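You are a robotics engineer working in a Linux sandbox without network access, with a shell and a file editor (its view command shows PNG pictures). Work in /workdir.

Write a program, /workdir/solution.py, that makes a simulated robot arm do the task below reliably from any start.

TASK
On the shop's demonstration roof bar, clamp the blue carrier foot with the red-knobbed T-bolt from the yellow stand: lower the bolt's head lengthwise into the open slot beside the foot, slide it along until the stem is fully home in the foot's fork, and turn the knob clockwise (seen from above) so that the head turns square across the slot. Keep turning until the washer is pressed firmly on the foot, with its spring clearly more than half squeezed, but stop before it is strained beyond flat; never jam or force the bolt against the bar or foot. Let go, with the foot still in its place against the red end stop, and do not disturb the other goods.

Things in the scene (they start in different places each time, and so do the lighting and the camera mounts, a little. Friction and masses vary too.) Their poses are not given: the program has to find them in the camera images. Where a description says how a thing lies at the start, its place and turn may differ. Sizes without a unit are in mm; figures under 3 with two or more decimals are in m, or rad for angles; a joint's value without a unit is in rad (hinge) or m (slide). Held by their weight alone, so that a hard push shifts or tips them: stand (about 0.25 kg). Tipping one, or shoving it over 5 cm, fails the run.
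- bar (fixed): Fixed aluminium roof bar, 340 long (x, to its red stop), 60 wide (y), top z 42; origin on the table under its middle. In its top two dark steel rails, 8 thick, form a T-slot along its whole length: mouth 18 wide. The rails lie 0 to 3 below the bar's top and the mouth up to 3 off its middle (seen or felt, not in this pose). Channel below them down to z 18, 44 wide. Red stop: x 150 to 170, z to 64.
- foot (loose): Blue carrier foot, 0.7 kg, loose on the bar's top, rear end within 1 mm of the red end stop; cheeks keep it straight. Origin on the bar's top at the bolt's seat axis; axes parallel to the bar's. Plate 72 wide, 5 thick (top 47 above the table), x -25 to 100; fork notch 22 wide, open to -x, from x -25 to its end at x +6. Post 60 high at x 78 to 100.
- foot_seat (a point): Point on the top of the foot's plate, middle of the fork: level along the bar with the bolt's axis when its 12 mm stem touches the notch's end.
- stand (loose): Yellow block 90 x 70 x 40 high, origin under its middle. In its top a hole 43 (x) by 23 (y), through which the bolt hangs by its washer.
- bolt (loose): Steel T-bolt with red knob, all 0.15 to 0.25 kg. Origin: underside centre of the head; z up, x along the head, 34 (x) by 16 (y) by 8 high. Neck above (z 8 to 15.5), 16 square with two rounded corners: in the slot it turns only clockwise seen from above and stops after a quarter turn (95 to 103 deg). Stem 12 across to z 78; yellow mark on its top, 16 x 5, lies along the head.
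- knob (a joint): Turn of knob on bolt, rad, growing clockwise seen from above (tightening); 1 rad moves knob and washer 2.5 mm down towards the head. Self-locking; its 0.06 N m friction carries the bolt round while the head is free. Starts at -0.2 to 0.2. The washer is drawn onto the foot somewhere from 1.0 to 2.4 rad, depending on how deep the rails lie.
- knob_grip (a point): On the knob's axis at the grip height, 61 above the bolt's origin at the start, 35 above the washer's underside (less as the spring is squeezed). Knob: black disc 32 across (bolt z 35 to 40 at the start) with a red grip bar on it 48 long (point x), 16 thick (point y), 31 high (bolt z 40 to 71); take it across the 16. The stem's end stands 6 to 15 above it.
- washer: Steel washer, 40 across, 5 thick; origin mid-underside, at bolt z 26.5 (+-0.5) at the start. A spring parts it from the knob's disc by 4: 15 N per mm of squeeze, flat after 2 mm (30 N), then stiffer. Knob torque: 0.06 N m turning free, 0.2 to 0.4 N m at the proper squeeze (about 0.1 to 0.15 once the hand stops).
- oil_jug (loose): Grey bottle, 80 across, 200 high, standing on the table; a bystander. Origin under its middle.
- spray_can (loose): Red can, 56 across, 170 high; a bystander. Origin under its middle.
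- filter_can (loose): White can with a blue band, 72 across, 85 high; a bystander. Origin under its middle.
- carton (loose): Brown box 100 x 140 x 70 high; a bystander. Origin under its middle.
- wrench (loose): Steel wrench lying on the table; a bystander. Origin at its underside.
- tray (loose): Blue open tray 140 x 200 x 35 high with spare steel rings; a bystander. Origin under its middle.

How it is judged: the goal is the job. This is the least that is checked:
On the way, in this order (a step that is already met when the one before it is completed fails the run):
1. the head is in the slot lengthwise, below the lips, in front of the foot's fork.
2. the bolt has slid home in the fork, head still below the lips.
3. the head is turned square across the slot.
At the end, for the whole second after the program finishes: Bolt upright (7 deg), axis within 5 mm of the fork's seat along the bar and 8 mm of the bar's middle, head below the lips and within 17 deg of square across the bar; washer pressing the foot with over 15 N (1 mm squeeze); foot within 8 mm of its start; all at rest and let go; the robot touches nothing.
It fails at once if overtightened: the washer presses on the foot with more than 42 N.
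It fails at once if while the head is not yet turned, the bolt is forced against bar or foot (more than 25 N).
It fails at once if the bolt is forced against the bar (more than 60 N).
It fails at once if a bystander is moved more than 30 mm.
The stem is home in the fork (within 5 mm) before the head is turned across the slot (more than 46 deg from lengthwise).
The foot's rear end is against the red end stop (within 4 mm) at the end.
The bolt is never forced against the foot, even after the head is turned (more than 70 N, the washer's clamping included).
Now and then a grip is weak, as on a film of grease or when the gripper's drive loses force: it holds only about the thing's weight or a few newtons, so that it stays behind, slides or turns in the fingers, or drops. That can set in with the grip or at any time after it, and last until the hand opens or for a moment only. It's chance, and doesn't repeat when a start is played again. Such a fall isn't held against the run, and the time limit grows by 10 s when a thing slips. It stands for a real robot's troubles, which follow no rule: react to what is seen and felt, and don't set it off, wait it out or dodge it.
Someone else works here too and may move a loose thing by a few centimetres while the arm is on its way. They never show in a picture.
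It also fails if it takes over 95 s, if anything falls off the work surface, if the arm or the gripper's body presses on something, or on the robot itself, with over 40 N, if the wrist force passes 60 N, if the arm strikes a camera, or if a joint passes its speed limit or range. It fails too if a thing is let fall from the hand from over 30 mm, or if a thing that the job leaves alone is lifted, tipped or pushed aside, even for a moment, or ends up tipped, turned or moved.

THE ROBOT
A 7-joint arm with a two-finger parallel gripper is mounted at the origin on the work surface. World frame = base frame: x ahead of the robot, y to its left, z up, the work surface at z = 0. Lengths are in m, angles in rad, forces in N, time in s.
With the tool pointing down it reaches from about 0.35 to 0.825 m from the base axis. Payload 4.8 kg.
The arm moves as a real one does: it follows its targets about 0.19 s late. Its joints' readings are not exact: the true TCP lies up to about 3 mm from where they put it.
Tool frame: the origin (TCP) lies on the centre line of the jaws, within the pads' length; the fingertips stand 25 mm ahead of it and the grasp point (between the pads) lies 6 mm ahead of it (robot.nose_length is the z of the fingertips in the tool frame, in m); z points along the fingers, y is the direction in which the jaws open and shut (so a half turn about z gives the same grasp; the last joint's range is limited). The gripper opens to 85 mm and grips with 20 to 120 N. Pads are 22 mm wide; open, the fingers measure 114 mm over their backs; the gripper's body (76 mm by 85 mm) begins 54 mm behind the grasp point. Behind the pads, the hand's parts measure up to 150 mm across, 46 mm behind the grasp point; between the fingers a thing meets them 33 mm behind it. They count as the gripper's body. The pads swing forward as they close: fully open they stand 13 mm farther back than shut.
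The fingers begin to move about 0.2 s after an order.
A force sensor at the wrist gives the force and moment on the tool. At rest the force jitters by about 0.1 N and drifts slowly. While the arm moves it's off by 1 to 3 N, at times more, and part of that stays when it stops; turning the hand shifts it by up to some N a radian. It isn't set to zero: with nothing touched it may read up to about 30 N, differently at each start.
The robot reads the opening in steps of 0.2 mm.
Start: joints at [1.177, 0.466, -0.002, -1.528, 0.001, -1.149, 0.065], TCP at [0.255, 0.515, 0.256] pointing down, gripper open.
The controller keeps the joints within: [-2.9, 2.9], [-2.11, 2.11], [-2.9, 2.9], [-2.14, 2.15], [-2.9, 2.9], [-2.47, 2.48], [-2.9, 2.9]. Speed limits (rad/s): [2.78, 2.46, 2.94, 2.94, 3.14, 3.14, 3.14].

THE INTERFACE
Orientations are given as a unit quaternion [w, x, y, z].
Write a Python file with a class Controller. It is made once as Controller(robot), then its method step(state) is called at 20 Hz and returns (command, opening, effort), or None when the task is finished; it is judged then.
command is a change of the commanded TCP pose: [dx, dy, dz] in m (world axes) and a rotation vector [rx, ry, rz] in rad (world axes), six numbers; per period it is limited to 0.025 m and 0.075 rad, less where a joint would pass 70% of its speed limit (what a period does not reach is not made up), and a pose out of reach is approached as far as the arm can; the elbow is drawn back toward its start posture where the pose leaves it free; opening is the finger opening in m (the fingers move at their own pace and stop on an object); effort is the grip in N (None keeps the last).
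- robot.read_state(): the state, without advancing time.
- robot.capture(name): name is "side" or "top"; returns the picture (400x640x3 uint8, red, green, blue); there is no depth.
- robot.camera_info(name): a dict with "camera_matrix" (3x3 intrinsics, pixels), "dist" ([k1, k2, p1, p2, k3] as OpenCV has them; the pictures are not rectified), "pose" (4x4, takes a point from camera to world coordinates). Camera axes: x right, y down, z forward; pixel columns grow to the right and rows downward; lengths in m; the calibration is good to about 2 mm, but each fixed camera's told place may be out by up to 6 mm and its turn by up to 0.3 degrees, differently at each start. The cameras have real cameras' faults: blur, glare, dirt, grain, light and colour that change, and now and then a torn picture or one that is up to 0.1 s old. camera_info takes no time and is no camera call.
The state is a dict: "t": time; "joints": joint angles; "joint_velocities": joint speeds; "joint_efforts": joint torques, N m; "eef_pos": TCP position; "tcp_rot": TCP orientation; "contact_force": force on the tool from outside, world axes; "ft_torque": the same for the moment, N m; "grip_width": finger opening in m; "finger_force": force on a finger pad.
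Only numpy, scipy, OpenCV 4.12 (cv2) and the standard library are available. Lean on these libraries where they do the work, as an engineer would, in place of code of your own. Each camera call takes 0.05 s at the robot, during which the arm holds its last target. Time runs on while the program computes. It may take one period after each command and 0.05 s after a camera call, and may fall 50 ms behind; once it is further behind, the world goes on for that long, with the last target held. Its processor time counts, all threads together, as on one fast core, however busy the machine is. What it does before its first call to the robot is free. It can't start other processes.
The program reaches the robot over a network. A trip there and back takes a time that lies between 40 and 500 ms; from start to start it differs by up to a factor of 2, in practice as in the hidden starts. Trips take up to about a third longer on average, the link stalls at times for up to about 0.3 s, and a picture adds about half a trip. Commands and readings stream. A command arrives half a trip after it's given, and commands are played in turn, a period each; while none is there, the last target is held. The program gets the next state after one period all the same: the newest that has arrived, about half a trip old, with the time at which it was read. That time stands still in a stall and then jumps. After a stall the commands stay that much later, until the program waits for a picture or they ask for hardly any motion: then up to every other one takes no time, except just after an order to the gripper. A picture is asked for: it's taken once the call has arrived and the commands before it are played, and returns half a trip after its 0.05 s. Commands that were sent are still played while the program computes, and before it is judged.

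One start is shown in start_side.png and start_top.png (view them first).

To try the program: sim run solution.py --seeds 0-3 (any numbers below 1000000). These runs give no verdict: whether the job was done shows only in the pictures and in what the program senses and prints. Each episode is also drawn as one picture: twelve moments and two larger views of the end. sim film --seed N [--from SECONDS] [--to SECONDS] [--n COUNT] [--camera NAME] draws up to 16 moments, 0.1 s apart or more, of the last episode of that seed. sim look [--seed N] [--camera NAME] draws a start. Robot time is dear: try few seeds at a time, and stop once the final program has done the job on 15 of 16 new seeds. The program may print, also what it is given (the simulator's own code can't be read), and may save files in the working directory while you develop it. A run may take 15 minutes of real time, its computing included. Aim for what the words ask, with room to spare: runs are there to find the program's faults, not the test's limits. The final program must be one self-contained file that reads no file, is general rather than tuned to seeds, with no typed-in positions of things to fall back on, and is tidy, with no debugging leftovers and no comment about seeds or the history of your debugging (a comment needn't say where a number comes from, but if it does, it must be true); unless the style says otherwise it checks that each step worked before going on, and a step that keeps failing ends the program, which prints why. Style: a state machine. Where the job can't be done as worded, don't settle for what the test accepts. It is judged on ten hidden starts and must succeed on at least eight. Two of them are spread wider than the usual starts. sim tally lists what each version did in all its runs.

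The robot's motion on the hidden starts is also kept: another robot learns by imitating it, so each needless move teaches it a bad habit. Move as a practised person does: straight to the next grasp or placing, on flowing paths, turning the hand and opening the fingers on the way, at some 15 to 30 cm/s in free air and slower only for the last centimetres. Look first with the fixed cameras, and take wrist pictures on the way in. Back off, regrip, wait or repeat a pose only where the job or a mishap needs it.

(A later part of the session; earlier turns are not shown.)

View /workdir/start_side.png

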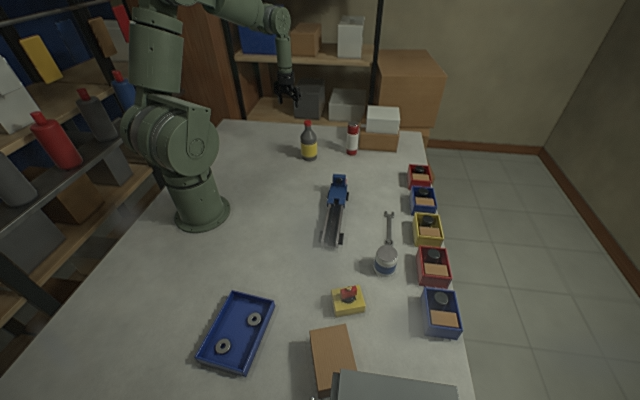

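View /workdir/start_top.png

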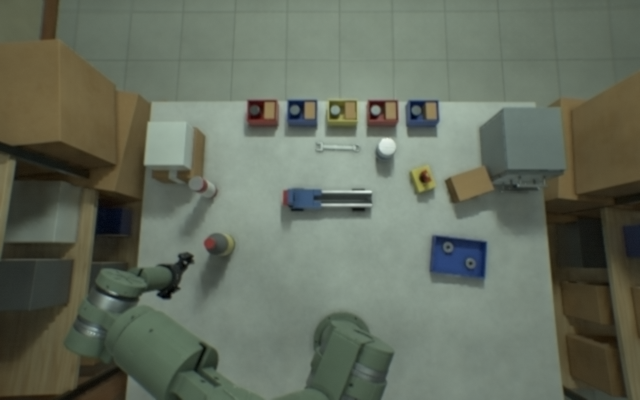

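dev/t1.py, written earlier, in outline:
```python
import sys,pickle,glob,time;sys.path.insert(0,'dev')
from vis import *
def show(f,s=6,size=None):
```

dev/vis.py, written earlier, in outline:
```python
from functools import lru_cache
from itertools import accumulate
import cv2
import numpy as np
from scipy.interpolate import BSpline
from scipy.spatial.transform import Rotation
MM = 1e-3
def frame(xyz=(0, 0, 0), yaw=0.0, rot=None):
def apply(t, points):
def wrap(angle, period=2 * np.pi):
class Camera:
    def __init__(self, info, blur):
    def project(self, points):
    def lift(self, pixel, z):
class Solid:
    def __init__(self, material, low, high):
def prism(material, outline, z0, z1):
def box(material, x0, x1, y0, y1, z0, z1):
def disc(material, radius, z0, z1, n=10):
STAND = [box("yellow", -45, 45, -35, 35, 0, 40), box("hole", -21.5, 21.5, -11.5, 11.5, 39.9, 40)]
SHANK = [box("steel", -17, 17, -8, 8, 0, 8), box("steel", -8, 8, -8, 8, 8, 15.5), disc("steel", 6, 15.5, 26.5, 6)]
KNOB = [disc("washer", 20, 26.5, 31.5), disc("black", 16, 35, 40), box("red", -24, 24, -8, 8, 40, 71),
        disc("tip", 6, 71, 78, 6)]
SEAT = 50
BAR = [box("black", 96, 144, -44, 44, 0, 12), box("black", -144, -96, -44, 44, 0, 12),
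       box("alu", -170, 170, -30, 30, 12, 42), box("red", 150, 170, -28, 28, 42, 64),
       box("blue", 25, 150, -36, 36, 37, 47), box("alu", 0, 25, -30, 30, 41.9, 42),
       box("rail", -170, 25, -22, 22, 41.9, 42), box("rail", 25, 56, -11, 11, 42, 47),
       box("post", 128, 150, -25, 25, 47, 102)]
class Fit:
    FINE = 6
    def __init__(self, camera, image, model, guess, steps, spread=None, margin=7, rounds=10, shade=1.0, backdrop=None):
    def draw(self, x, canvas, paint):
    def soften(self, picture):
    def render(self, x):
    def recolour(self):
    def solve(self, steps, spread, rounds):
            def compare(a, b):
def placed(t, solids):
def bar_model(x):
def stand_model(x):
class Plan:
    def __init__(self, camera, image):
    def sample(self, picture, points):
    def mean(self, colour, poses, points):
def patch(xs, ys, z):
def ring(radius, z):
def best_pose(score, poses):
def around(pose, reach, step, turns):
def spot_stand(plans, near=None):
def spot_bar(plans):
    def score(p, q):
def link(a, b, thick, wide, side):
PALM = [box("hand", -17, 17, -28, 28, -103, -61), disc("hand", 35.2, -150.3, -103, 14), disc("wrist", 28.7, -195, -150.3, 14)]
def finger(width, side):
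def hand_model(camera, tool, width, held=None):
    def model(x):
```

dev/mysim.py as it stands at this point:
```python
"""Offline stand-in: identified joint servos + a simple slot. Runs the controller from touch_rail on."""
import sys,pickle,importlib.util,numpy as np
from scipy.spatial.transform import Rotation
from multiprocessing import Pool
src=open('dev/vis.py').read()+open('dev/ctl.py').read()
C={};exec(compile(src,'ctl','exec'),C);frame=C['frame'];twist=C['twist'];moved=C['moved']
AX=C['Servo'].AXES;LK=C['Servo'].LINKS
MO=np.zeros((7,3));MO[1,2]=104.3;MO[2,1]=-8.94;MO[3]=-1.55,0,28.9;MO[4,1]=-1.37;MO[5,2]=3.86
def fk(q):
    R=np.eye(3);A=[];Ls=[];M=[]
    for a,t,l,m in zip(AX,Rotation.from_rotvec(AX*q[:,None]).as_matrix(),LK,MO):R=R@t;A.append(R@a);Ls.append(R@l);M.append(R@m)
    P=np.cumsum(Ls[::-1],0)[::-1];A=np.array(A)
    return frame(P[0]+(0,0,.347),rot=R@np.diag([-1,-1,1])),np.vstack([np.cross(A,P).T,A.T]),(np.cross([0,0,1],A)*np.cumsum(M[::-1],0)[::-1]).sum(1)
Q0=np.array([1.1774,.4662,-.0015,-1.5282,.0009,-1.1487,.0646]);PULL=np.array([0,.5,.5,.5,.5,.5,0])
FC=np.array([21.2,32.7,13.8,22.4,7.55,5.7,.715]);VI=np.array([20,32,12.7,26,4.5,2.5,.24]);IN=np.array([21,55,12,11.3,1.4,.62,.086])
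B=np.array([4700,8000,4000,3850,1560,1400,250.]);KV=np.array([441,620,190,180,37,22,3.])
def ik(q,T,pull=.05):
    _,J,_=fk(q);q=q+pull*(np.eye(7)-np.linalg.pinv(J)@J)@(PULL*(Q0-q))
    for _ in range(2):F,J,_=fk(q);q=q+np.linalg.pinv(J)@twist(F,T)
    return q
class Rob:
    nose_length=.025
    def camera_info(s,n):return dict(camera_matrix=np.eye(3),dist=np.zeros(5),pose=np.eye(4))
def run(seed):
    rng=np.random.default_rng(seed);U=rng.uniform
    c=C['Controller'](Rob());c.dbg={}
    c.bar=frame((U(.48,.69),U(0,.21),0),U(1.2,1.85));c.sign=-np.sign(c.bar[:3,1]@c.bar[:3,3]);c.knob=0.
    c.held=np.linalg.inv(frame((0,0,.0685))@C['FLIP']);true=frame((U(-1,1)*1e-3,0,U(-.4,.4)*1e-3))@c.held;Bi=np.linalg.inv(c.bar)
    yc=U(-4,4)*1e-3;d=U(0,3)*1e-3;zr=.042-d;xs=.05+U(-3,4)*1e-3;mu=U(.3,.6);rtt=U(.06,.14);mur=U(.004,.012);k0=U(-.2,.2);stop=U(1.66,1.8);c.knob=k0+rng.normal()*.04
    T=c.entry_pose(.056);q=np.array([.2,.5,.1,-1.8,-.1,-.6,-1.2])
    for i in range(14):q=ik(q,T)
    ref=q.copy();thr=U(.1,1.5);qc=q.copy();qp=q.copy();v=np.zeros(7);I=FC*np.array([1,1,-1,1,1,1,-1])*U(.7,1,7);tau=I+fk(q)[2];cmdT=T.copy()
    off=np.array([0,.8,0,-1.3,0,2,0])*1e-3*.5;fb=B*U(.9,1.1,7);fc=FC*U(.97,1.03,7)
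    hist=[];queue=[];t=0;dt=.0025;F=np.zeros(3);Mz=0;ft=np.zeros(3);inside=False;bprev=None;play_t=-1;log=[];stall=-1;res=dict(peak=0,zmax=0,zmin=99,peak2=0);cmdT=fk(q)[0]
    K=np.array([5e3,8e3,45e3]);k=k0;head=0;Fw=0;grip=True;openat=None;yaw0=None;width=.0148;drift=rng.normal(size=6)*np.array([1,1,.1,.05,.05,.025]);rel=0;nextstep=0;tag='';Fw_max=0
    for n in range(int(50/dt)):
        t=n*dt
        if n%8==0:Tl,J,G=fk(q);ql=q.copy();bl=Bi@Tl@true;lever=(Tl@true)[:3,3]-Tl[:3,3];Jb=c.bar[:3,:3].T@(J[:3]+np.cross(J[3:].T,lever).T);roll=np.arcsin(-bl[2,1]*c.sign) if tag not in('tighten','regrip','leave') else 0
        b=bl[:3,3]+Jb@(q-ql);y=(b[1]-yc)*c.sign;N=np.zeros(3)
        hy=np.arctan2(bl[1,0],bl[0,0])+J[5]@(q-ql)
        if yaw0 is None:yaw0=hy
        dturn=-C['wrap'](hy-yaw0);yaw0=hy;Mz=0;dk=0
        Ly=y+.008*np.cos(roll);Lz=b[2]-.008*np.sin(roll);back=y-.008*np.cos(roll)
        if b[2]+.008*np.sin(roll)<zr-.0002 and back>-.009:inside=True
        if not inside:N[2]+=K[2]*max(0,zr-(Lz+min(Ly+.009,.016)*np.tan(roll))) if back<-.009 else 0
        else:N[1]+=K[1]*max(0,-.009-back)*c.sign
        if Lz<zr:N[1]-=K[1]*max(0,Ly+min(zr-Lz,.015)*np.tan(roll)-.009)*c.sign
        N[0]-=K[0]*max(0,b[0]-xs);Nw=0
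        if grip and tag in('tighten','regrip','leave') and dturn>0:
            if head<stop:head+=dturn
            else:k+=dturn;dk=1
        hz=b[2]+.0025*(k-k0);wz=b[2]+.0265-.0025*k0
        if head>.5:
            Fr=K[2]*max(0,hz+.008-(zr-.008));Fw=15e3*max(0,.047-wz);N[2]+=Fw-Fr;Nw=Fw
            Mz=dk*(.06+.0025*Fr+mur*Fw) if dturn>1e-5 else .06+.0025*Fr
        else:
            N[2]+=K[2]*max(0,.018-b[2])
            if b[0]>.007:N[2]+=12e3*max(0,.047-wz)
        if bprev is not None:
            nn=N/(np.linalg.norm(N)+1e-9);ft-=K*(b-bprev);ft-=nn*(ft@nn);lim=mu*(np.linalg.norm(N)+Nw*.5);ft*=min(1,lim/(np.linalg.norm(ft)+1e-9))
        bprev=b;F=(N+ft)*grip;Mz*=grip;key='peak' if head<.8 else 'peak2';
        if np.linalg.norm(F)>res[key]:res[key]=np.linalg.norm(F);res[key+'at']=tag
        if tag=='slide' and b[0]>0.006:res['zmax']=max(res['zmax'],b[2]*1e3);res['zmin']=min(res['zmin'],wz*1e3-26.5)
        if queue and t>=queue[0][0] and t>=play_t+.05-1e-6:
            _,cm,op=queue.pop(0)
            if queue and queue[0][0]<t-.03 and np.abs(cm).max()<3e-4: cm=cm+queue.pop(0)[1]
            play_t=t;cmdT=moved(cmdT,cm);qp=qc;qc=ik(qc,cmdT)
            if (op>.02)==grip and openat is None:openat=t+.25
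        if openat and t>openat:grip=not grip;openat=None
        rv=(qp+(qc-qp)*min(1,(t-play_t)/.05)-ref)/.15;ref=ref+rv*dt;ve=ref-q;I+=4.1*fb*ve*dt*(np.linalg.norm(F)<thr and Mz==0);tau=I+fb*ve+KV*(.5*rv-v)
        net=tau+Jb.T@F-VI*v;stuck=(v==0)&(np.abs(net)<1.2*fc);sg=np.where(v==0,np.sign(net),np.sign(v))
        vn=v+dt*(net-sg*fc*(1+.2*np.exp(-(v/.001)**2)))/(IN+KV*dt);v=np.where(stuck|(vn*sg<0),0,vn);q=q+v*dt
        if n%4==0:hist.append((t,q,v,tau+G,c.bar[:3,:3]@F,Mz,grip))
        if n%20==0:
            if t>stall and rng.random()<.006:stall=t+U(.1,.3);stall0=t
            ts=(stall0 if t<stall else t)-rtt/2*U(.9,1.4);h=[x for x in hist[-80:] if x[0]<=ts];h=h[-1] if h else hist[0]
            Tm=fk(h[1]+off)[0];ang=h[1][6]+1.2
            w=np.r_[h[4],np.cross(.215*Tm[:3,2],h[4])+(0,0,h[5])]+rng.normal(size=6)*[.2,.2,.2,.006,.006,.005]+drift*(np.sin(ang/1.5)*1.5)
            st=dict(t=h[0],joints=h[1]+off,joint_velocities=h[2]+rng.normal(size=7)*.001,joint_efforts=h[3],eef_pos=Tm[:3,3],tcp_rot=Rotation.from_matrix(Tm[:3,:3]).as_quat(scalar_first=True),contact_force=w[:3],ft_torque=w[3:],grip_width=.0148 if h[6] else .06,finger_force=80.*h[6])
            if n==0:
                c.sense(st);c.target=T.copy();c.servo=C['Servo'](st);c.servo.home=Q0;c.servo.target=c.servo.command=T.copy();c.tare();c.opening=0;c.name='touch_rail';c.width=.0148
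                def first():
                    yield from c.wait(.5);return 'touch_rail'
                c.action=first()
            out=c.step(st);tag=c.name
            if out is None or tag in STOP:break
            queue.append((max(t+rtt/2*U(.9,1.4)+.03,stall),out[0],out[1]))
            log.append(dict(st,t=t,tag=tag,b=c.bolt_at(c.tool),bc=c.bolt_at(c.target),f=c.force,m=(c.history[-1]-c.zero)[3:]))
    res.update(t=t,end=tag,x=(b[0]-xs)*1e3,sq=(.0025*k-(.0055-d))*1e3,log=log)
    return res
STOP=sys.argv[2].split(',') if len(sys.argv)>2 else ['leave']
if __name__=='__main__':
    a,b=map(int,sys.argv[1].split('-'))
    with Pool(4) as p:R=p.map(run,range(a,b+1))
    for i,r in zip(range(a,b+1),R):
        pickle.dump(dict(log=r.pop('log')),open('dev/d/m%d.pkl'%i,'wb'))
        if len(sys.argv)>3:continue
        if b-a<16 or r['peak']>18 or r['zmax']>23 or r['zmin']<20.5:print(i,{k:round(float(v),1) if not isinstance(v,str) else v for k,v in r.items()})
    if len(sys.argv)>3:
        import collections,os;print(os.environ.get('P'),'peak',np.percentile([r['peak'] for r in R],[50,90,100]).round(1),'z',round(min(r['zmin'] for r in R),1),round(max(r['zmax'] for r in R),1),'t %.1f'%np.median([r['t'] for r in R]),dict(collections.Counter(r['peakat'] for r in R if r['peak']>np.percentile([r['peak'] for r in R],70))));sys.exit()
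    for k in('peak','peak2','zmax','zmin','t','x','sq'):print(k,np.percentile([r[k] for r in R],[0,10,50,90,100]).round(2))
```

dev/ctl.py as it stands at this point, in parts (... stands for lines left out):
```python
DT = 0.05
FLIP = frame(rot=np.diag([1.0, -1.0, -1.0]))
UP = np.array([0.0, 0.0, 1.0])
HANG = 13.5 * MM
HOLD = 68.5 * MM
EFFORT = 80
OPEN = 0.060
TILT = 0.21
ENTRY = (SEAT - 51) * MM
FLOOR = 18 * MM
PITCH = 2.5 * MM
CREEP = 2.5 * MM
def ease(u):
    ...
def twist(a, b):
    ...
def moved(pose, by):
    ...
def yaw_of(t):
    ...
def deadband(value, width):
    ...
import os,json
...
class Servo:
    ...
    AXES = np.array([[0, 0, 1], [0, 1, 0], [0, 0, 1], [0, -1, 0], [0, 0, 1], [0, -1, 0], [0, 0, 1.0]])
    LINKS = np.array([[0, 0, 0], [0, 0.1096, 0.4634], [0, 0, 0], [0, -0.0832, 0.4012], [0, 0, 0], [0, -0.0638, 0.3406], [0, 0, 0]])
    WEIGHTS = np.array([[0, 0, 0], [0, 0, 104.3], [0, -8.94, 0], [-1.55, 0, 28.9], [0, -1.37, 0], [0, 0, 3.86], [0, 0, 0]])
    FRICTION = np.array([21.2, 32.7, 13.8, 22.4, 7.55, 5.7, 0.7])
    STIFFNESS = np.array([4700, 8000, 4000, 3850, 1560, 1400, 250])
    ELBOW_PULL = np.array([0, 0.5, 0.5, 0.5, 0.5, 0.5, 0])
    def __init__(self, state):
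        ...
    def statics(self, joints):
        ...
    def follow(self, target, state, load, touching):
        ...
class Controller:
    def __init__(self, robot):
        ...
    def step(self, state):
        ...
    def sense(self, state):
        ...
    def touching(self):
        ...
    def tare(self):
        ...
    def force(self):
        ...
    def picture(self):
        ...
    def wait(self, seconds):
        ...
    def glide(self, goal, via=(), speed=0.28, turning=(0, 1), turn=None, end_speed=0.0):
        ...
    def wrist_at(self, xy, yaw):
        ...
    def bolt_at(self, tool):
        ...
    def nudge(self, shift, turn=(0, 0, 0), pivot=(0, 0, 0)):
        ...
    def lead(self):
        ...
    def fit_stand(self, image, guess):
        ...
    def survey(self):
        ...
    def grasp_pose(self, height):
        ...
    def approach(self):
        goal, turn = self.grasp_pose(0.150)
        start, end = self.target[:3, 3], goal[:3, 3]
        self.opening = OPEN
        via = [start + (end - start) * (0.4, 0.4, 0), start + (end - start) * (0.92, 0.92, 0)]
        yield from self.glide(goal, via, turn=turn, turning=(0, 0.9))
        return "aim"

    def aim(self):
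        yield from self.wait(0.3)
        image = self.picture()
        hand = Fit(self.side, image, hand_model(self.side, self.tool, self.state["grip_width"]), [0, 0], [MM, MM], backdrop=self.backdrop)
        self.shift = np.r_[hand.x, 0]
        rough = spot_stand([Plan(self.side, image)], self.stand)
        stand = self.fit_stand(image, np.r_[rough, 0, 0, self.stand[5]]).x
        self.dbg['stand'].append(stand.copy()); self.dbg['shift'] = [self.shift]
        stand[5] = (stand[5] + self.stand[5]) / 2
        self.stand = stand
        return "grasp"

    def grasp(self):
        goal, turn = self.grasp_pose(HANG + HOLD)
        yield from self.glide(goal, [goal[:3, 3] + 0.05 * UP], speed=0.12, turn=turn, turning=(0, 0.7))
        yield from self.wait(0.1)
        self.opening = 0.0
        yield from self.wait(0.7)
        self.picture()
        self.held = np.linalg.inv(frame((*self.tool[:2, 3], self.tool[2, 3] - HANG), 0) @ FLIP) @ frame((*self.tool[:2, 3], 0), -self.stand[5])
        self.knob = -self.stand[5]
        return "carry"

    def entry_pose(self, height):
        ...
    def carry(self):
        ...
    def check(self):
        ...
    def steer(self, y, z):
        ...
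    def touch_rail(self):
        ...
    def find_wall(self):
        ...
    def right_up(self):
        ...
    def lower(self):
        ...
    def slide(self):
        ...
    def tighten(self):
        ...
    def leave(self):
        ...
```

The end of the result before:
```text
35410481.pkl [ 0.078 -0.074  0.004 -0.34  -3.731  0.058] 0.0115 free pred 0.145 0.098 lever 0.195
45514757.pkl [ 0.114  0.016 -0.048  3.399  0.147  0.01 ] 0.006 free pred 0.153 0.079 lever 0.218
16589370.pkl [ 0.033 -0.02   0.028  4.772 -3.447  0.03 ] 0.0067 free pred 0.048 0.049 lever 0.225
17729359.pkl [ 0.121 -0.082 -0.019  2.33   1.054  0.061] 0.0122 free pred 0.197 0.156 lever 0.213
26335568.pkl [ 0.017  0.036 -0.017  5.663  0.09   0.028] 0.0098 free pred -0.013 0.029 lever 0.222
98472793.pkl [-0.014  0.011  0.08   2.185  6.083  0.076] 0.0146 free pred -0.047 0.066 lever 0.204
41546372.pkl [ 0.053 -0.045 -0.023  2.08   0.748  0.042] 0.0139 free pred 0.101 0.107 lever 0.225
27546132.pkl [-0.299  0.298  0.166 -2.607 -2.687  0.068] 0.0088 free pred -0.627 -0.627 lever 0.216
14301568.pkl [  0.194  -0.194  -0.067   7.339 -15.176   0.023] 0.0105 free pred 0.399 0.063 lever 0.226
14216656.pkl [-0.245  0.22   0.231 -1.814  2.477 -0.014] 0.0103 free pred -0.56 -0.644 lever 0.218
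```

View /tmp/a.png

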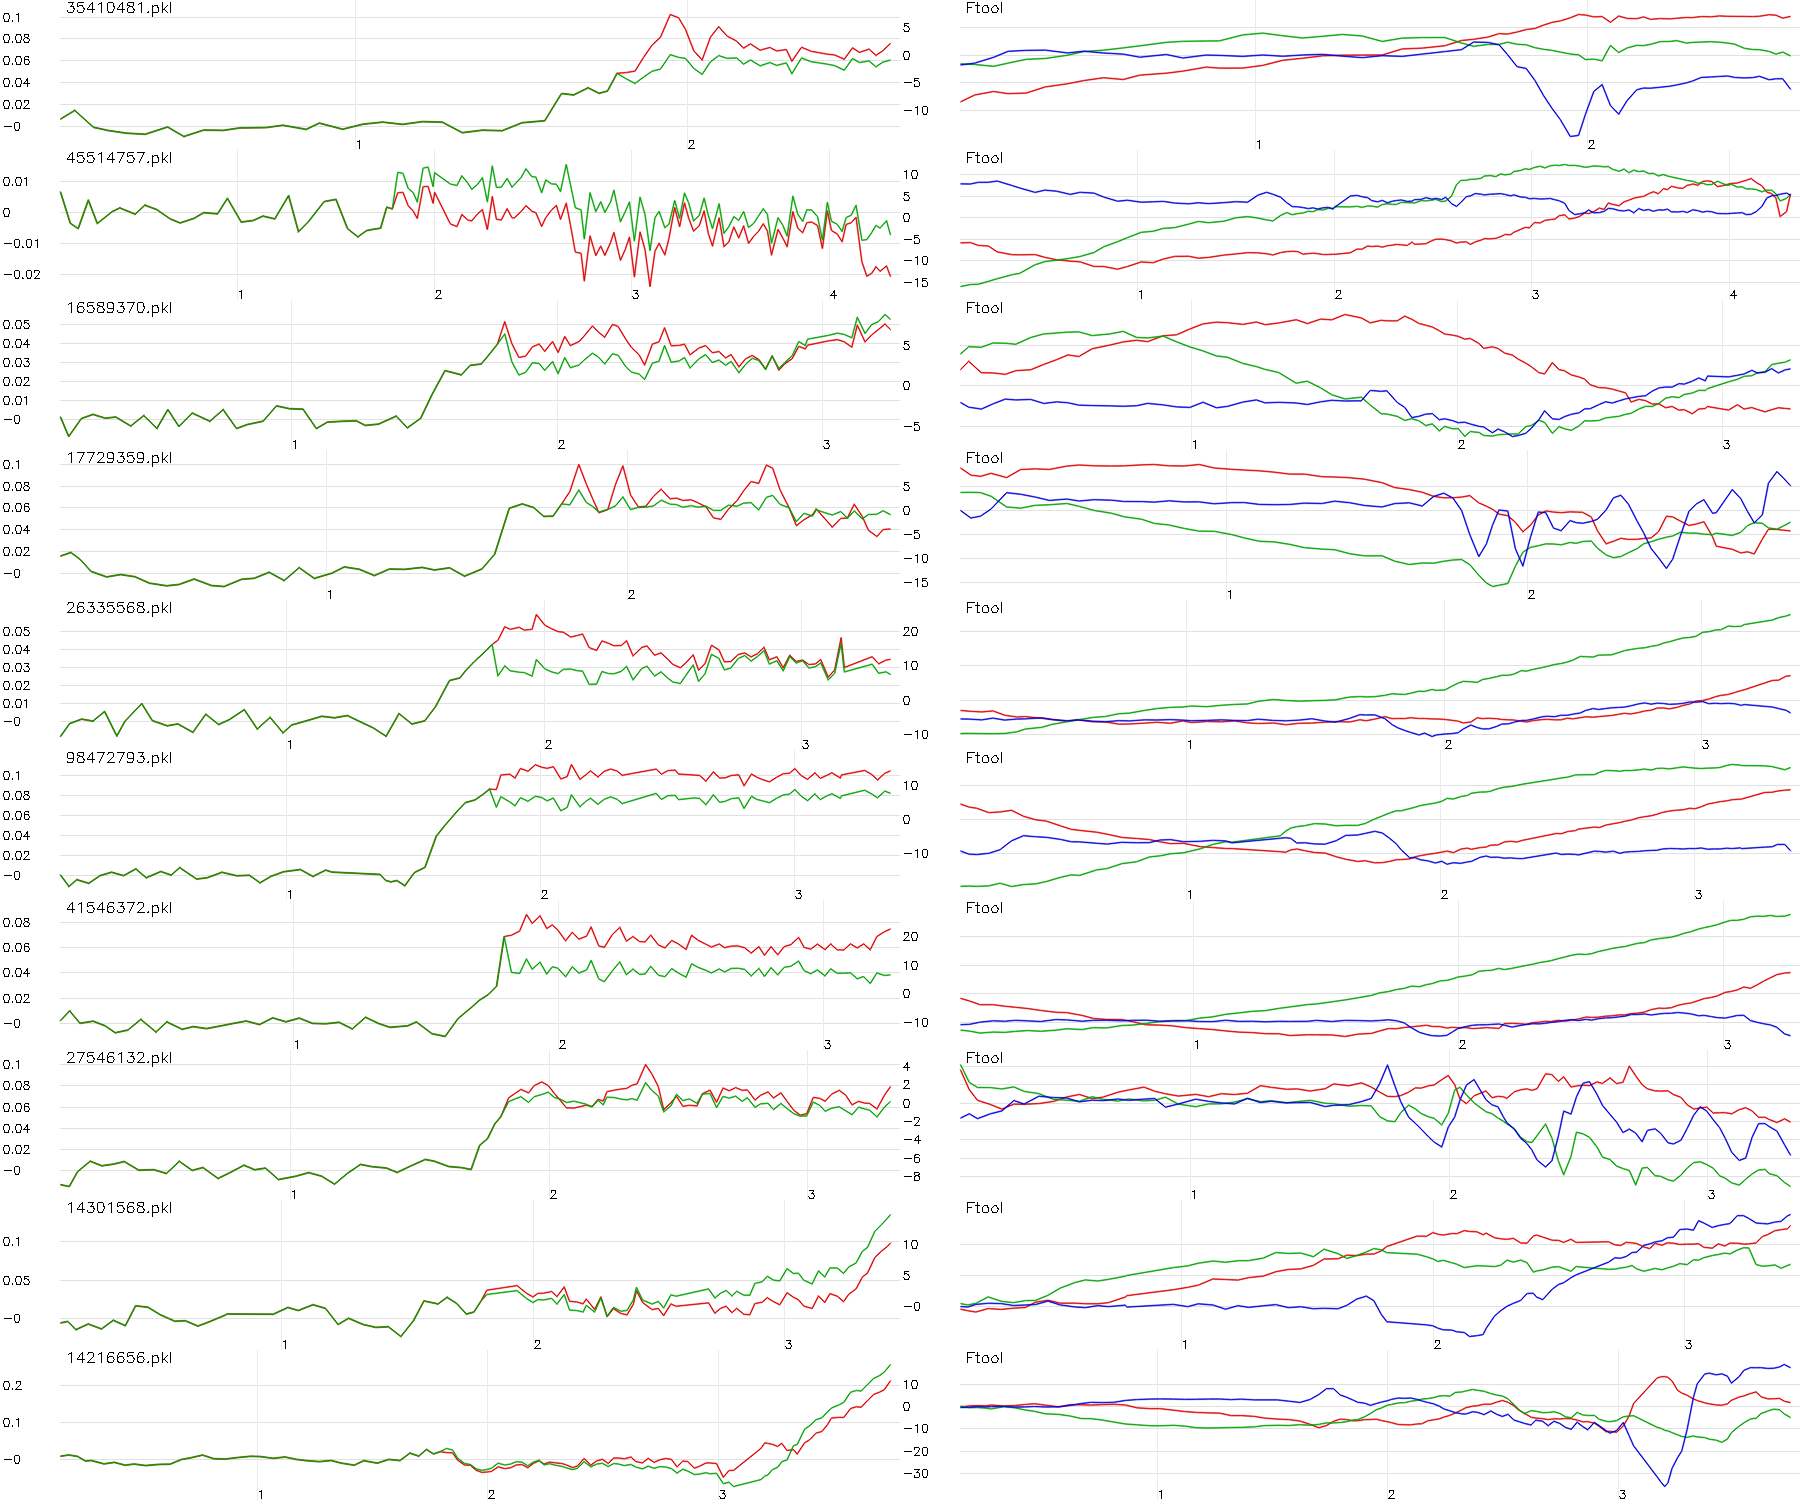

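```bash
cd /workdir; cat > dev/t14.py <<'E'
import sys,pickle,glob;sys.path.insert(0,'dev')
from t1 import *
fs=sorted(glob.glob('dev/d/r*.pkl'));A=[]
FLIP=frame(rot=np.diag([1.,-1,-1]))
for fn in fs[2:]:
    d=pickle.load(open(fn,'rb'));cam=Camera(d['info']['side'],.5);bg=d['pics'][0][1];L=d['log'];P={p[3]:p for p in d['pics']}
    s=d['dbg']['stand'][1];sh=d['dbg']['shift'][0];knob=apply(frame((*s[:2],0),s[2]),(*s[3:5],0))
    _,im,st,_=P['grasp'];T=tool_frame(st);err=(knob-sh-T[:3,3])@T[:3,:3]
    near=1 if (cam.pose[:3,3]-T[:3,3])@T[:3,1]>0 else -1
    hm=hand_model(cam,T,st['grip_width'],lambda x:frame((x[2],0,T[2,3]-.0135))@FLIP)
    f=Fit(cam,im,lambda x:placed(frame((x[3],x[4],0),x[5]),STAND)+hm(x),[*sh[:2],0,*s[:3]],[.001]*5+[.03],rounds=15)
    _,im2,st2,_=P['aim'];T2=tool_frame(st2);g=Fit(cam,im2,hand_model(cam,T2,st2['grip_width']),[0,0],[.001,.001],backdrop=bg,rounds=20)
    i=[k for k,l in enumerate(L) if l['t']<=st2['t']][-1];v=(L[i+1]['eef_pos']-L[i-1]['eef_pos'])
    print(fn[-12:],'aim',sh[:2]*1e3,g.x*1e3,'mv',v*1e3,'track',err[:2]*1e3,'close',f.x[:3]*1e3,(f.x[3:5]-s[:2])*1e3,'bar',d['dbg']['shift'][1]*1e3,'tilt',T2[:2,2]*1e3)
    A.append(np.hstack([grid([show(g,3),show(f,3)],2)]))
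cv2.imwrite('/tmp/a.png',grid(A[2:],2))
E
OMP_NUM_THREADS=1 python3 dev/t14.py
```

View /tmp/a.png

```text
16589370.pkl aim [-3.8 -6.5] [-3.8 -6.5] mv [12.4 -3.7 -2. ] track [-0.2  0.4] close [-2.7 -7.4 -2.2] [-3.  -4.3] bar [-0.5 -9.6  1.6] tilt [ 4.9 -0.9]
17729359.pkl aim [-5.5 -1.8] [-5.5 -1.8] mv [ 6.  -1.6 -1.8] track [-0.3  0.5] close [-4.6 -3.7 -2.3] [-3. -3.] bar [-3.5 -2.7  1.5] tilt [ 3.7 -0.5]
26335568.pkl aim [-3.8 -6.3] [-3.8 -6.3] mv [13.6 -2.7 -0.5] track [-0.3  0.5] close [-2.7 -7.3 -2.4] [-3.1 -4.6] bar [ -1.6 -11.8  -1.1] tilt [ 6.7 -1.1]
98472793.pkl aim [-4.  -0.4] [-4.  -0.4] mv [ 6.  -2.8  1.3] track [-0.3  0.4] close [-3.5 -1.8 -4.7] [ 1.1 -0.2] bar [-3.  -4.6  0.8] tilt [ 3.  -0.5]
41546372.pkl aim [-5.4 -2.7] [-5.4 -2.7] mv [10.  -1.8  3.2] track [-0.3  0.5] close [-4.6 -3.5 -2.9] [-3.2 -2.3] bar [-4.6 -5.3  1.2] tilt [ 4.4 -0.9]
27546132.pkl aim [-4.6  2.1] [-4.6  2.1] mv [ 7.2 -1.8  2.1] track [-0.6 -0.1] close [-4.1  1.   1.4] [-1.4 -1.9] bar [-3.1  1.3 -2. ] tilt [2.6 0.9]
76199090.pkl aim [-5.5 -3.4] [-5.5 -3.4] mv [ 7.3 -1.8  2.1] track [-0.7  0.5] close [-4.6 -3.3 -3.4] [-3.6 -2.6] bar [-3.6 -4.1  3. ] tilt [ 4.1 -1.3]
14301568.pkl aim [-4.  -0.8] [-4.  -0.8] mv [ 5.4 -2.4  1.9] track [-0.7  0.4] close [-3.6 -1.4 -5.2] [ 1.2 -0.1] bar [-3.3 -4.9  0.6] tilt [ 1.9 -0.7]
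14216656.pkl aim [-4.6  1.7] [-4.6  1.7] mv [ 5.1 -1.7  0.9] track [-0.7 -0.1] close [-4.   0.9 -0.1] [-0.9 -1.7] bar [-2.6  1.  -4. ] tilt [0.9 0.6]
```

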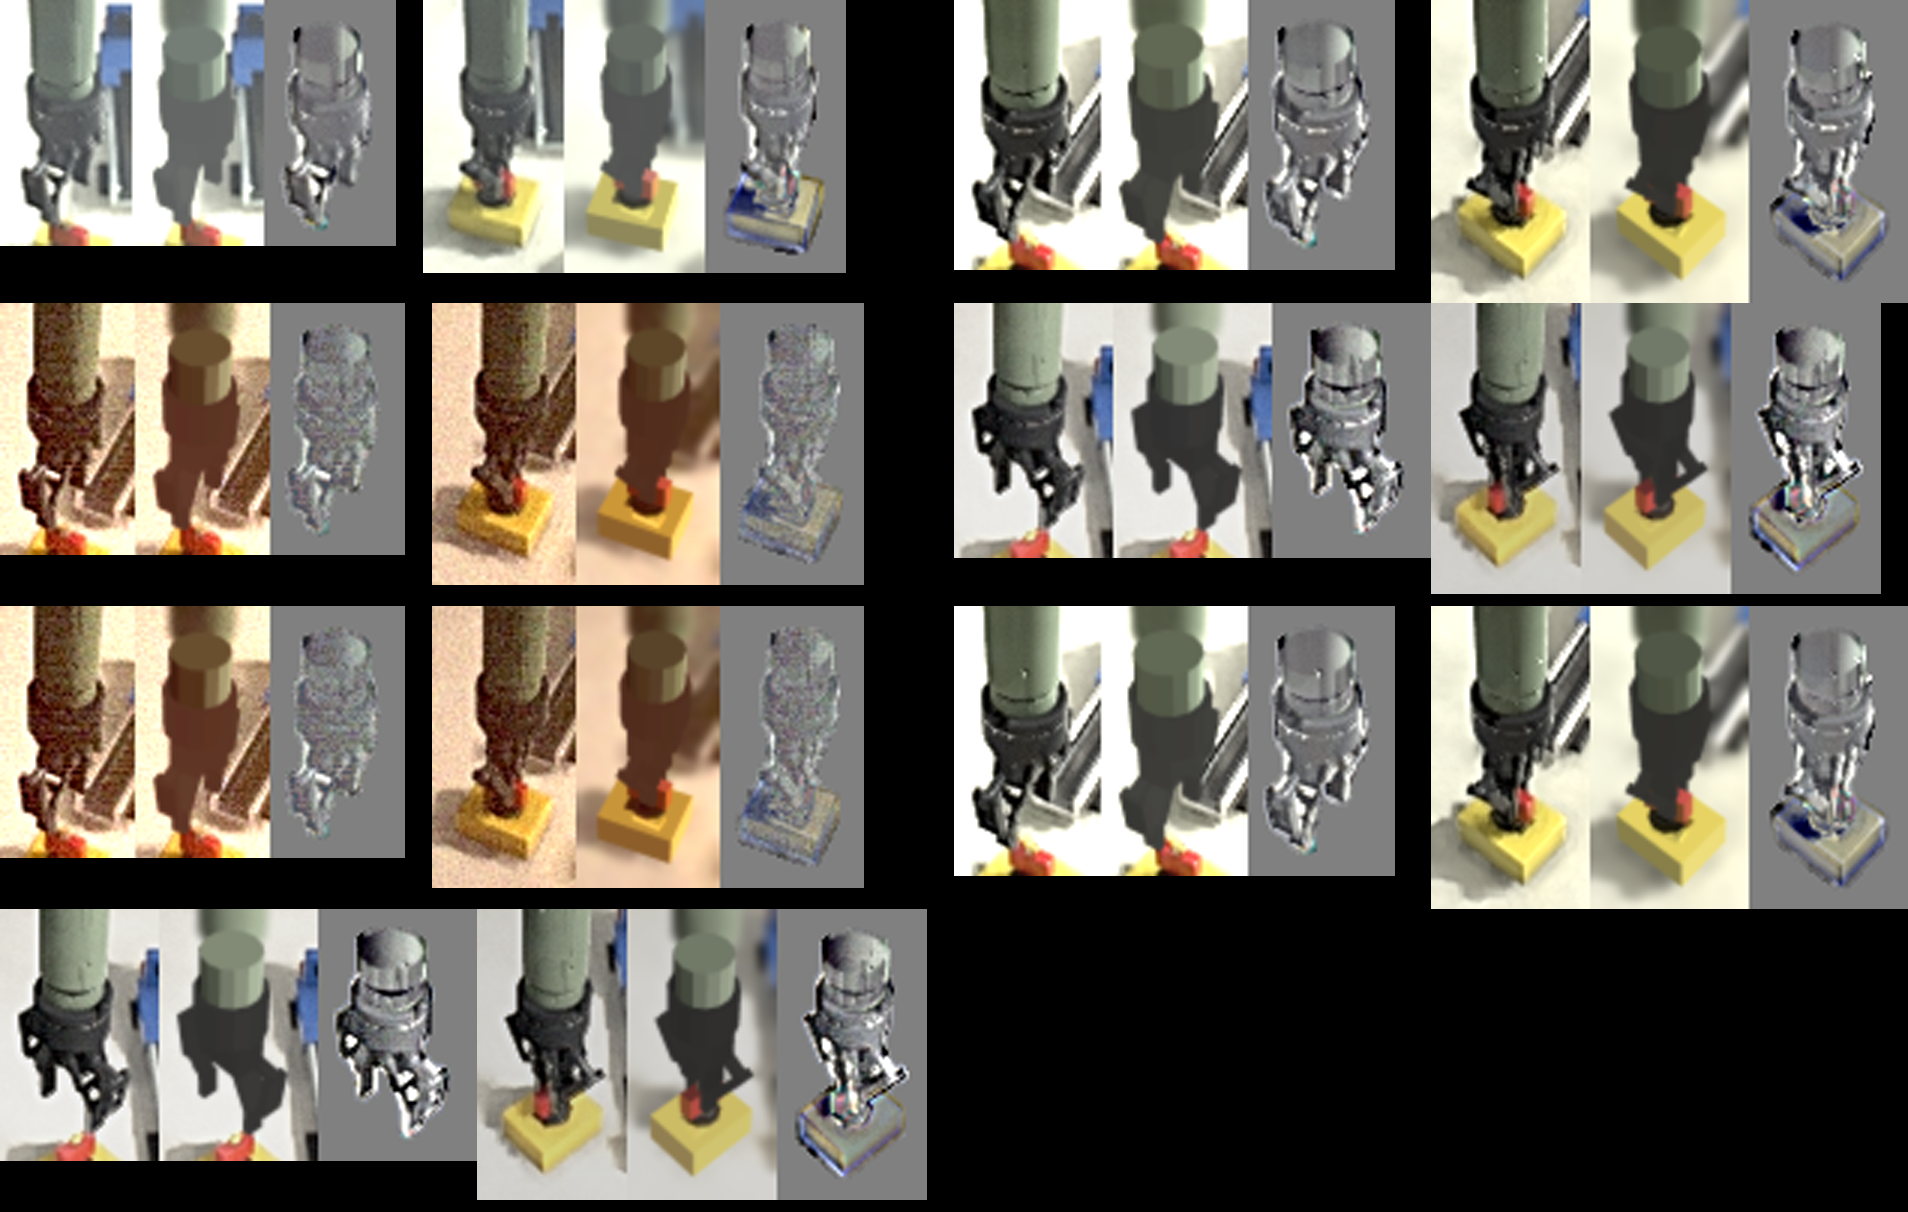

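```bash
cd /workdir; cat > dev/t15.py <<'E'
import sys,pickle,glob;sys.path.insert(0,'dev')
from t1 import *
import vis
from multiprocessing import Pool
D=[pickle.load(open(f,'rb')) for f in sorted(glob.glob('dev/d/p*.pkl'))]
def mk(x):
    st=frame((x[0],x[1],0),x[2]);a,b,h,l,w,k0,k1=x[6:]
    return placed(st,[box("yellow",-a,a,-b,b,0,h),box("hole", -21.5, 21.5, -11.5, 11.5, h-.1, h)])+placed(st@frame((x[3],x[4],.0135),x[5]),KNOB[:2]+[box("red",-l,l,-w,w,k0,k1),KNOB[3]])
def one(a):
    i,g,blur,sh,shade=a;d=D[i];cam=Camera(d['info']['side'],blur);im=(d['img'][0][1].astype('f4')+d['img'][2][1])/2
    s=spot_stand([Plan(cam,im),Plan(Camera(d['info']['top'],1.1),d['img'][1][1])])
    im=230*(im/np.percentile(im[150:330,250:400],99))**g
    def soften(self,p):
        q=cv2.GaussianBlur(p,(0,0),blur);return q+sh*(q-cv2.GaussianBlur(q,(0,0),1.1))
    Fit.soften=soften
    f=Fit(cam,im,stand_model,np.r_[s,0,0,0],[.001,.001,.03,.001,.001,.06],shade=shade,rounds=15)
    h=Fit(cam,im,mk,np.r_[f.x,45,35,40,24,8,40,71],[.001,.001,.03,.001,.001,.06]+[1]*7,shade=shade,spread=np.r_[[1]*6,[3]*7])
    c,s_=np.cos(f.x[2]),np.sin(f.x[2])
    return np.r_[f.misfit*100,1e3*(c*f.x[3]-s_*f.x[4]),1e3*(s_*f.x[3]+c*f.x[4]),f.x[5]*57.3,h.x[6:],f.x[:2]*1e3+[1e3*(c*f.x[3]-s_*f.x[4]),1e3*(s_*f.x[3]+c*f.x[4])]]
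with Pool(4) as p:
  R0=None
  for a in[(1,.5,0,.2),(1,.5,0,.5),(1,.6,.8,.2),(1,.5,.8,.2),(1,.5,.8,.5),(1,.5,1.5,.3),(1.5,.5,.8,.2),(2.2,.5,0,.2),(2.2,.5,.8,.2),(2.2,.5,.8,.5),(1,.8,0,0.)]:
    R=np.array(p.map(one,[(i,*a) for i in range(12)]));R0=R if R0 is None else R0;print(a,R.mean(0)[:11],'sd',R.std(0)[1:4],(R-R0).mean(0)[11:],(R-R0).std(0)[[3,11,12]])
  print(R0[:,1:4].T)
E
OMP_NUM_THREADS=1 python3 dev/t15.py
```

```text
(1, 0.5, 0, 0.2) [36.6  0.4 -1.2  0.5 44.7 35.2 37.6 23.2  6.6 40.9 69.7] sd [1.2 0.5 6.1] [0. 0.] [0. 0. 0.]
(1, 0.5, 0, 0.5) [35.9  0.2 -0.6 -0.2 44.6 35.3 39.  23.3  6.8 40.3 69.8] sd [1.4 0.5 6.4] [-0.2 -0.1] [1.4 0.3 0.4]
(1, 0.6, 0.8, 0.2) [38.2  0.4 -1.1  0.7 44.7 35.  37.9 23.2  6.4 40.7 70. ] sd [1.2 0.4 6.1] [0.  0.1] [0.2 0.2 0.1]
(1, 0.5, 0.8, 0.2) [40.4  0.5 -0.9  0.6 44.7 35.  38.1 23.2  5.9 39.9 71.1] sd [1.3 0.5 5.8] [0.1 0.3] [0.8 0.2 0.2]
(1, 0.5, 0.8, 0.5) [39.7  0.3 -0.6 -0.1 44.5 35.1 39.  23.1  6.4 40.4 70.9] sd [1.4 0.7 6.1] [-0.1  0. ] [0.9 0.2 0.3]
(1, 0.5, 1.5, 0.3) [45.2  0.4 -0.7  0.8 44.7 35.  38.5 23.3  5.7 39.8 72.2] sd [1.4 0.7 5.6] [0.  0.3] [1.1 0.3 0.4]
(1.5, 0.5, 0.8, 0.2) [42.5  0.3 -0.6  0.8 44.8 35.3 38.6 23.5  5.3 39.2 72.7] sd [1.3 0.4 5.8] [-0.1  0.6] [0.8 0.2 0.3]
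(2.2, 0.5, 0, 0.2) [42.   0.  -0.4  0.4 45.  35.6 39.1 23.7  6.7 39.7 71. ] sd [1.1 0.4 6.3] [-0.2  0.9] [1.3 0.3 0.4]
(2.2, 0.5, 0.8, 0.2) [45.2  0.  -0.3  0.8 45.1 35.6 38.7 23.7  5.4 38.9 73.6] sd [1.4 0.5 6.1] [-0.2  0.9] [1.3 0.2 0.3]
(2.2, 0.5, 0.8, 0.5) [44.   0.1 -0.2 -0.2 44.8 35.5 40.2 23.4  6.8 40.3 72.1] sd [1.5 1.  6.6] [-0.2  0.4] [1.6 0.2 0.5]
(1, 0.8, 0, 0.0) [36.5  0.4 -1.6  0.8 44.6 34.5 39.2 23.3  7.1 41.4 69.2] sd [1.1 0.5 6.2] [ 0. -0.] [0.8 0.2 0.3]
[[ 1.7  0.3  1.3  2.2  1.2 -1.4  0.3 -0.7  1.2  0.5 -1.6 -0.1]
 [-1.6 -1.5 -0.8 -2.2 -1.  -1.2 -0.2 -1.6 -1.6 -1.1 -1.2 -0.9]
 [ 9.6 -0.4 -2.7 -5.2  4.   0.7 -6.7 -3.4  9.7 -9.6  7.8  2.6]]
```

```bash
cd /workdir; cat > dev/t16.py <<'E'
import sys,pickle,glob;sys.path.insert(0,'dev')
from t1 import *
d=pickle.load(open(sorted(glob.glob('dev/d/r*.pkl'))[-2],'rb'));L=d['log'];P={p[3]:p for p in d['pics']}
for k in('aim','check'):
  t=P[k][2]['t'];print(k,t,P[k][2]['eef_pos']*1e3)
  for l in L:
    if t-.9<l['t']<t+1.2:print(l['tag'],'%.2f'%l['t'],l['eef_pos']*1e3,l['target'][:3,3]*1e3,(l['command']-l['target'])[:3,3]*1e3)
E
python3 dev/t16.py
```

```text
aim 4.9833 [ 528.6 -252.2  151.5]
approach 4.11 [ 496.5 -183.8  201. ] [ 525.5 -244.4  162. ] [-0.5 -1.6  0.3]
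approach 4.15 [ 500.  -193.5  196.8] [ 526.8 -248.2  157.4] [-0.4 -1.3  0.3]
approach 4.21 [ 504.8 -206.4  190.3] [ 527.7 -250.6  154. ] [-0.3 -1.1  0.2]
approach 4.25 [ 508.  -214.8  185.3] [ 528.2 -252.1  151.8] [-5.4  0.6 -2.8]
approach 4.31 [ 511.7 -225.1  177.9] [ 528.5 -252.8  150.6] [-4.4  0.6 -2.3]
approach 4.36 [ 514.2 -232.7  171.6] [ 528.6 -253.1  150.1] [-2.5  0.3  1.7]
approach 4.41 [ 515.7 -239.4  165.8] [ 528.6 -253.2  150. ] [-2.   0.3  1.4]
approach 4.46 [ 516.6 -244.4  160.5] [ 528.6 -253.2  150. ] [-1.6  0.2  1.2]
aim 4.51 [ 517.3 -247.6  156. ] [ 528.6 -253.2  150. ] [-1.3  0.2  1. ]
aim 4.55 [ 518.2 -249.   153.3] [ 528.6 -253.2  150. ] [-1.1  0.2  0.8]
aim 4.61 [ 520.1 -249.9  151.4] [ 528.6 -253.2  150. ] [-0.9  0.1  0.7]
aim 4.65 [ 521.6 -250.3  151.1] [ 528.6 -253.2  150. ] [-0.7  0.1  0.6]
aim 4.71 [ 523.6 -250.7  150.8] [ 528.6 -253.2  150. ] [-0.6  0.1  0.5]
aim 4.74 [ 524.5 -250.8  150.6] [ 528.6 -253.2  150. ] [-0.5  0.1  0.4]
grasp 4.80 [ 525.7 -251.1  150.5] [ 528.6 -253.2  150. ] [-0.4  0.1  0.3]
grasp 5.21 [ 529.8 -253.3  152.6] [ 528.6 -253.2  149.9] [-0.3  0.   0.3]
grasp 5.28 [ 529.9 -253.4  152.5] [ 528.7 -253.2  149.5] [-0.3  0.   0.2]
grasp 5.32 [ 529.9 -253.4  152.5] [ 528.9 -253.1  148.6] [-2.3  0.8 -1. ]
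grasp 5.38 [ 530.  -253.4  152.4] [ 529.3 -253.   147. ] [-3.1  0.9 -4.6]
grasp 5.42 [ 530.2 -253.5  152.3] [ 529.7 -252.9  144.6] [-2.6  0.8 -3.8]
grasp 5.47 [ 530.7 -253.5  152. ] [ 530.2 -252.8  141.2] [-2.1  0.6 -3.1]
grasp 5.53 [ 531.  -253.5  151.6] [ 530.8 -252.7  137.1] [-1.7  0.5 -2.6]
grasp 5.58 [ 530.8 -253.3  150.6] [ 531.3 -252.6  132.3] [-1.4  0.4 -2.1]
grasp 5.62 [ 530.3 -253.1  149.5] [ 531.7 -252.5  127. ] [-1.2  0.4 -1.7]
grasp 5.67 [ 529.9 -252.8  147.8] [ 532.1 -252.4  121.6] [-1.   0.3 -1.4]
grasp 5.72 [ 530.1 -252.7  146.1] [ 532.3 -252.4  116.1] [-0.8  0.2 -1.2]
grasp 5.78 [ 530.7 -252.7  143.9] [ 532.6 -252.3  110.7] [-0.7  0.2 -0.9]
grasp 5.83 [ 531.4 -252.7  140.6] [ 532.7 -252.3  105.2] [-0.5  0.2 -0.8]
grasp 5.88 [ 532.  -252.6  136.3] [ 532.8 -252.3  100. ] [-0.4  0.1 -0.6]
grasp 5.92 [ 532.3 -252.5  131. ] [ 532.9 -252.2   95.1] [-0.4  0.1 -0.5]
grasp 5.97 [ 532.3 -252.3  125. ] [ 533.  -252.2   90.9] [-0.3  0.1 -0.4]
grasp 6.03 [ 532.2 -252.   118.7] [ 533.  -252.2   87.6] [-0.3  0.1 -0.3]
grasp 6.08 [ 531.9 -251.8  112.4] [ 533.  -252.2   85.1] [-0.2  0.1 -0.3]
grasp 6.12 [ 531.7 -251.6  106.4] [ 533.  -252.2   83.4] [-0.2  0.1 -0.2]
grasp 6.16 [ 531.6 -251.6  102.6] [ 533.  -252.2   82.5] [-0.1  0.  -0.2]
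check 10.5917 [581.3  21.8 127.2]
carry 9.72 [576.5 -13.1 175.1] [581.8  20.7 136.1] [-0.8 -2.2 -1.2]
carry 9.76 [578.   -6.3 172.3] [582.   21.4 132. ] [-0.7 -1.8 -1. ]
carry 9.81 [579.7   0.8 168.5] [582.   21.7 129.2] [-1.4 -0.1 -1.4]
carry 9.87 [581.2   7.5 163.1] [582.   21.7 127.3] [-1.1 -0.1 -1.2]
carry 9.92 [582.   12.9 157.6] [582.   21.8 126.3] [4.6 0.5 2.4]
carry 9.97 [582.5  17.8 151.7] [582.   21.8 125.9] [3.8 0.4 2. ]
carry 10.02 [582.4  21.3 145.9] [582.   21.8 125.8] [3.1 0.4 1.6]
carry 10.07 [582.4  23.3 140.6] [582.   21.8 125.8] [2.6 0.3 1.3]
check 10.12 [582.5  23.6 136.2] [582.   21.8 125.8] [2.1 0.2 1.1]
check 10.16 [583.   23.1 133.5] [582.   21.8 125.8] [1.8 0.2 0.9]
check 10.22 [583.2  21.9 130.6] [582.   21.8 125.8] [1.4 0.1 0.7]
check 10.27 [583.   21.2 128.8] [582.   21.8 125.8] [1.2 0.1 0.6]
check 10.32 [582.3  21.2 127.6] [582.   21.8 125.8] [1.  0.1 0.5]
check 10.37 [581.6  21.4 126.8] [582.   21.8 125.8] [0.8 0.1 0.4]
touch_rail 10.42 [581.   21.5 126.5] [582.   21.8 125.7] [0.7 0.1 0.3]
touch_rail 10.78 [582.8  22.2 127.1] [582.   21.8 125.4] [0.5 0.1 0.3]
touch_rail 10.82 [582.7  22.3 126.8] [582.   21.9 124.9] [0.4 0.  0.2]
touch_rail 10.88 [582.6  22.3 126.6] [582.   22.1 124.1] [0.4 0.  0.2]
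touch_rail 10.93 [582.5  22.3 126.5] [581.9  22.3 123.1] [0.3 0.  0.1]
touch_rail 10.97 [582.6  22.2 126.5] [581.9  22.5 121.9] [0.2 0.  0.1]
touch_rail 11.02 [582.7  22.1 126.6] [581.8  22.8 120.5] [0.2 0.  0.1]
touch_rail 11.07 [582.8  22.  126.5] [581.8  23.1 119.1] [0.2 0.  0.1]
touch_rail 11.11 [582.9  22.  126.3] [581.7  23.4 117.6] [0.1 0.  0.1]
touch_rail 11.17 [582.9  22.2 125.5] [581.7  23.7 116.3] [0.1 0.  0.1]
touch_rail 11.22 [582.8  22.6 124.3] [581.7  24.  115. ] [0.1 0.  0. ]
touch_rail 11.27 [582.6  22.9 123.2] [581.6  24.2 114. ] [0.1 0.  0. ]
touch_rail 11.32 [582.3  23.2 121.4] [581.6  24.4 113.3] [0.1 0.  0. ]
touch_rail 11.36 [582.2  23.5 120.4] [581.6  24.4 112.8] [0.1 0.  0. ]
touch_rail 11.41 [582.   23.8 118.9] [581.6  24.5 112.5] [0. 0. 0.]
touch_rail 11.47 [581.7  24.1 117. ] [581.6  24.5 112.3] [0. 0. 0.]
touch_rail 11.53 [581.6  24.3 115.7] [581.6  24.5 112.2] [0. 0. 0.]
touch_rail 11.57 [581.5  24.4 114.9] [581.6  24.5 112.1] [0. 0. 0.]
touch_rail 11.62 [581.5  24.6 113.9] [581.6  24.5 112. ] [0. 0. 0.]
touch_rail 11.67 [581.5  24.7 113.5] [581.6  24.5 111.8] [0. 0. 0.]
touch_rail 11.72 [581.5  24.7 113.1] [581.6  24.5 111.7] [0. 0. 0.]
touch_rail 11.77 [581.6  24.8 113. ] [581.6  24.5 111.6] [0. 0. 0.]
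```

```bash
cd /workdir; python3 - <<'E'
s=open('dev/ctl.py').read()
s=s.replace('''    def aim(self):
        yield from self.wait(0.3)''','''    def aim(self):
        yield from self.wait(0.9)''').replace('''        return "carry"

    def entry''','''        return "cal"

    def cal(self):
        yield from self.glide(frame(0.085 * UP) @ self.target)
        sg = 1 if self.state["joints"][6] > -0.2 else -1
        for k in range(3):
            yield from self.wait(0.9)
            self.picture();self.picture()
            if k < 2:
                yield from self.glide(frame(self.target[:3, 3], yaw_of(self.target) + sg * np.pi / 2 * .9) @ FLIP)
        return None

    def entry''')
open('dev/cal.py','w').write(open('dev/vis.py').read()+s+open('dev/wrap.py').read().replace("dev/d/r%d","dev/d/c%d"))
E
sim run dev/cal.py --seeds 0,4,5,8,12,13,14,15 | grep -E "^seed.*(ran|stop)|peaks|shift|stand|id"
```

```text
seed 0: ran (17.46 s, 0.59 s of it while the program computed)
  peaks (forces smoothed over 0.04 s; joint_speed as a share of its limit): {'wrist_N': 7.88, 'joint_speed': 0.43}
    id r1799222616007151646
    stand [ 526.8 -251.8 -537.     2.2   -0.3  162.2] [ 526.7 -251.8 -535.8    2.3    0.1  188.4]
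    shift [-3.5 -0.8  0. ]
seed 4: ran (17.06 s, 0.59 s of it while the program computed)
  peaks (forces smoothed over 0.04 s; joint_speed as a share of its limit): {'wrist_N': 7.77, 'joint_speed': 0.43}
    id r1799222615862483115
    stand [ 554.9 -161.1 -262.4    2.7   -1.5  -93.9] [ 555.1 -160.7 -262.6    2.8   -1.4  -49.8]
    shift [-4.8 -2.9  0. ]
seed 5: ran (17.45 s, 0.61 s of it while the program computed)
  peaks (forces smoothed over 0.04 s; joint_speed as a share of its limit): {'wrist_N': 7.24, 'joint_speed': 0.43}
    id r1799222615929239869
    stand [ 577.7 -159.3  829.4   -1.7    0.3    8.6] [ 577.6 -159.4  831.7   -2.1    0.3   -9.3]
    shift [-3.9  1.7  0. ]
seed 8: ran (17.66 s, 0.58 s of it while the program computed)
  peaks (forces smoothed over 0.04 s; joint_speed as a share of its limit): {'wrist_N': 7.84, 'joint_speed': 0.43}
    id r1799222615821526409
    stand [ 534.2 -148.5 -169.     0.7   -1.2 -171. ] [ 534.3 -148.7 -165.1    0.8   -1.2  -64.1]
    shift [-3.  -6.6  0. ]
seed 12: ran (17.93 s, 0.49 s of it while the program computed)
  peaks (forces smoothed over 0.04 s; joint_speed as a share of its limit): {'wrist_N': 8.61, 'joint_speed': 0.42}
    id r1799222656554171241
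    stand [ 361.  -339.7  -55.5   -1.2   -0.5 -104.3] [ 361.1 -339.7  -58.4   -1.    -0.3 -110. ]
    shift [-7.6  2.8  0. ]
seed 13: ran (17.66 s, 0.7 s of it while the program computed)
  peaks (forces smoothed over 0.04 s; joint_speed as a share of its limit): {'wrist_N': 3.22, 'joint_speed': 0.44}
    id r1799222656534021912
    stand [ 663.6 -189.3  859.3   -0.2    0.5   43.1] [ 663.6 -189.3  860.6   -0.5    0.5   36.6]
    shift [-4.   1.6  0. ]
seed 14: ran (17.62 s, 0.61 s of it while the program computed)
  peaks (forces smoothed over 0.04 s; joint_speed as a share of its limit): {'wrist_N': 8.06, 'joint_speed': 0.43}
    id r1799222657172177260
    stand [ 462.9 -306.3 -428.4    1.    -0.9  -21.6] [ 462.9 -306.1 -428.3    0.8   -1.1  -10.2]
    shift [-3.3 -3.1  0. ]
seed 15: ran (17.5 s, 0.49 s of it while the program computed)
  peaks (forces smoothed over 0.04 s; joint_speed as a share of its limit): {'wrist_N': 11.92, 'joint_speed': 0.43}
    id r1799222658029632083
    stand [ 518.3 -173.4  295.2   -1.    -2.2  107.8] [ 518.3 -173.5  292.6   -1.1   -1.8  144.6]
    shift [-3.7  0.2  0. ]
```

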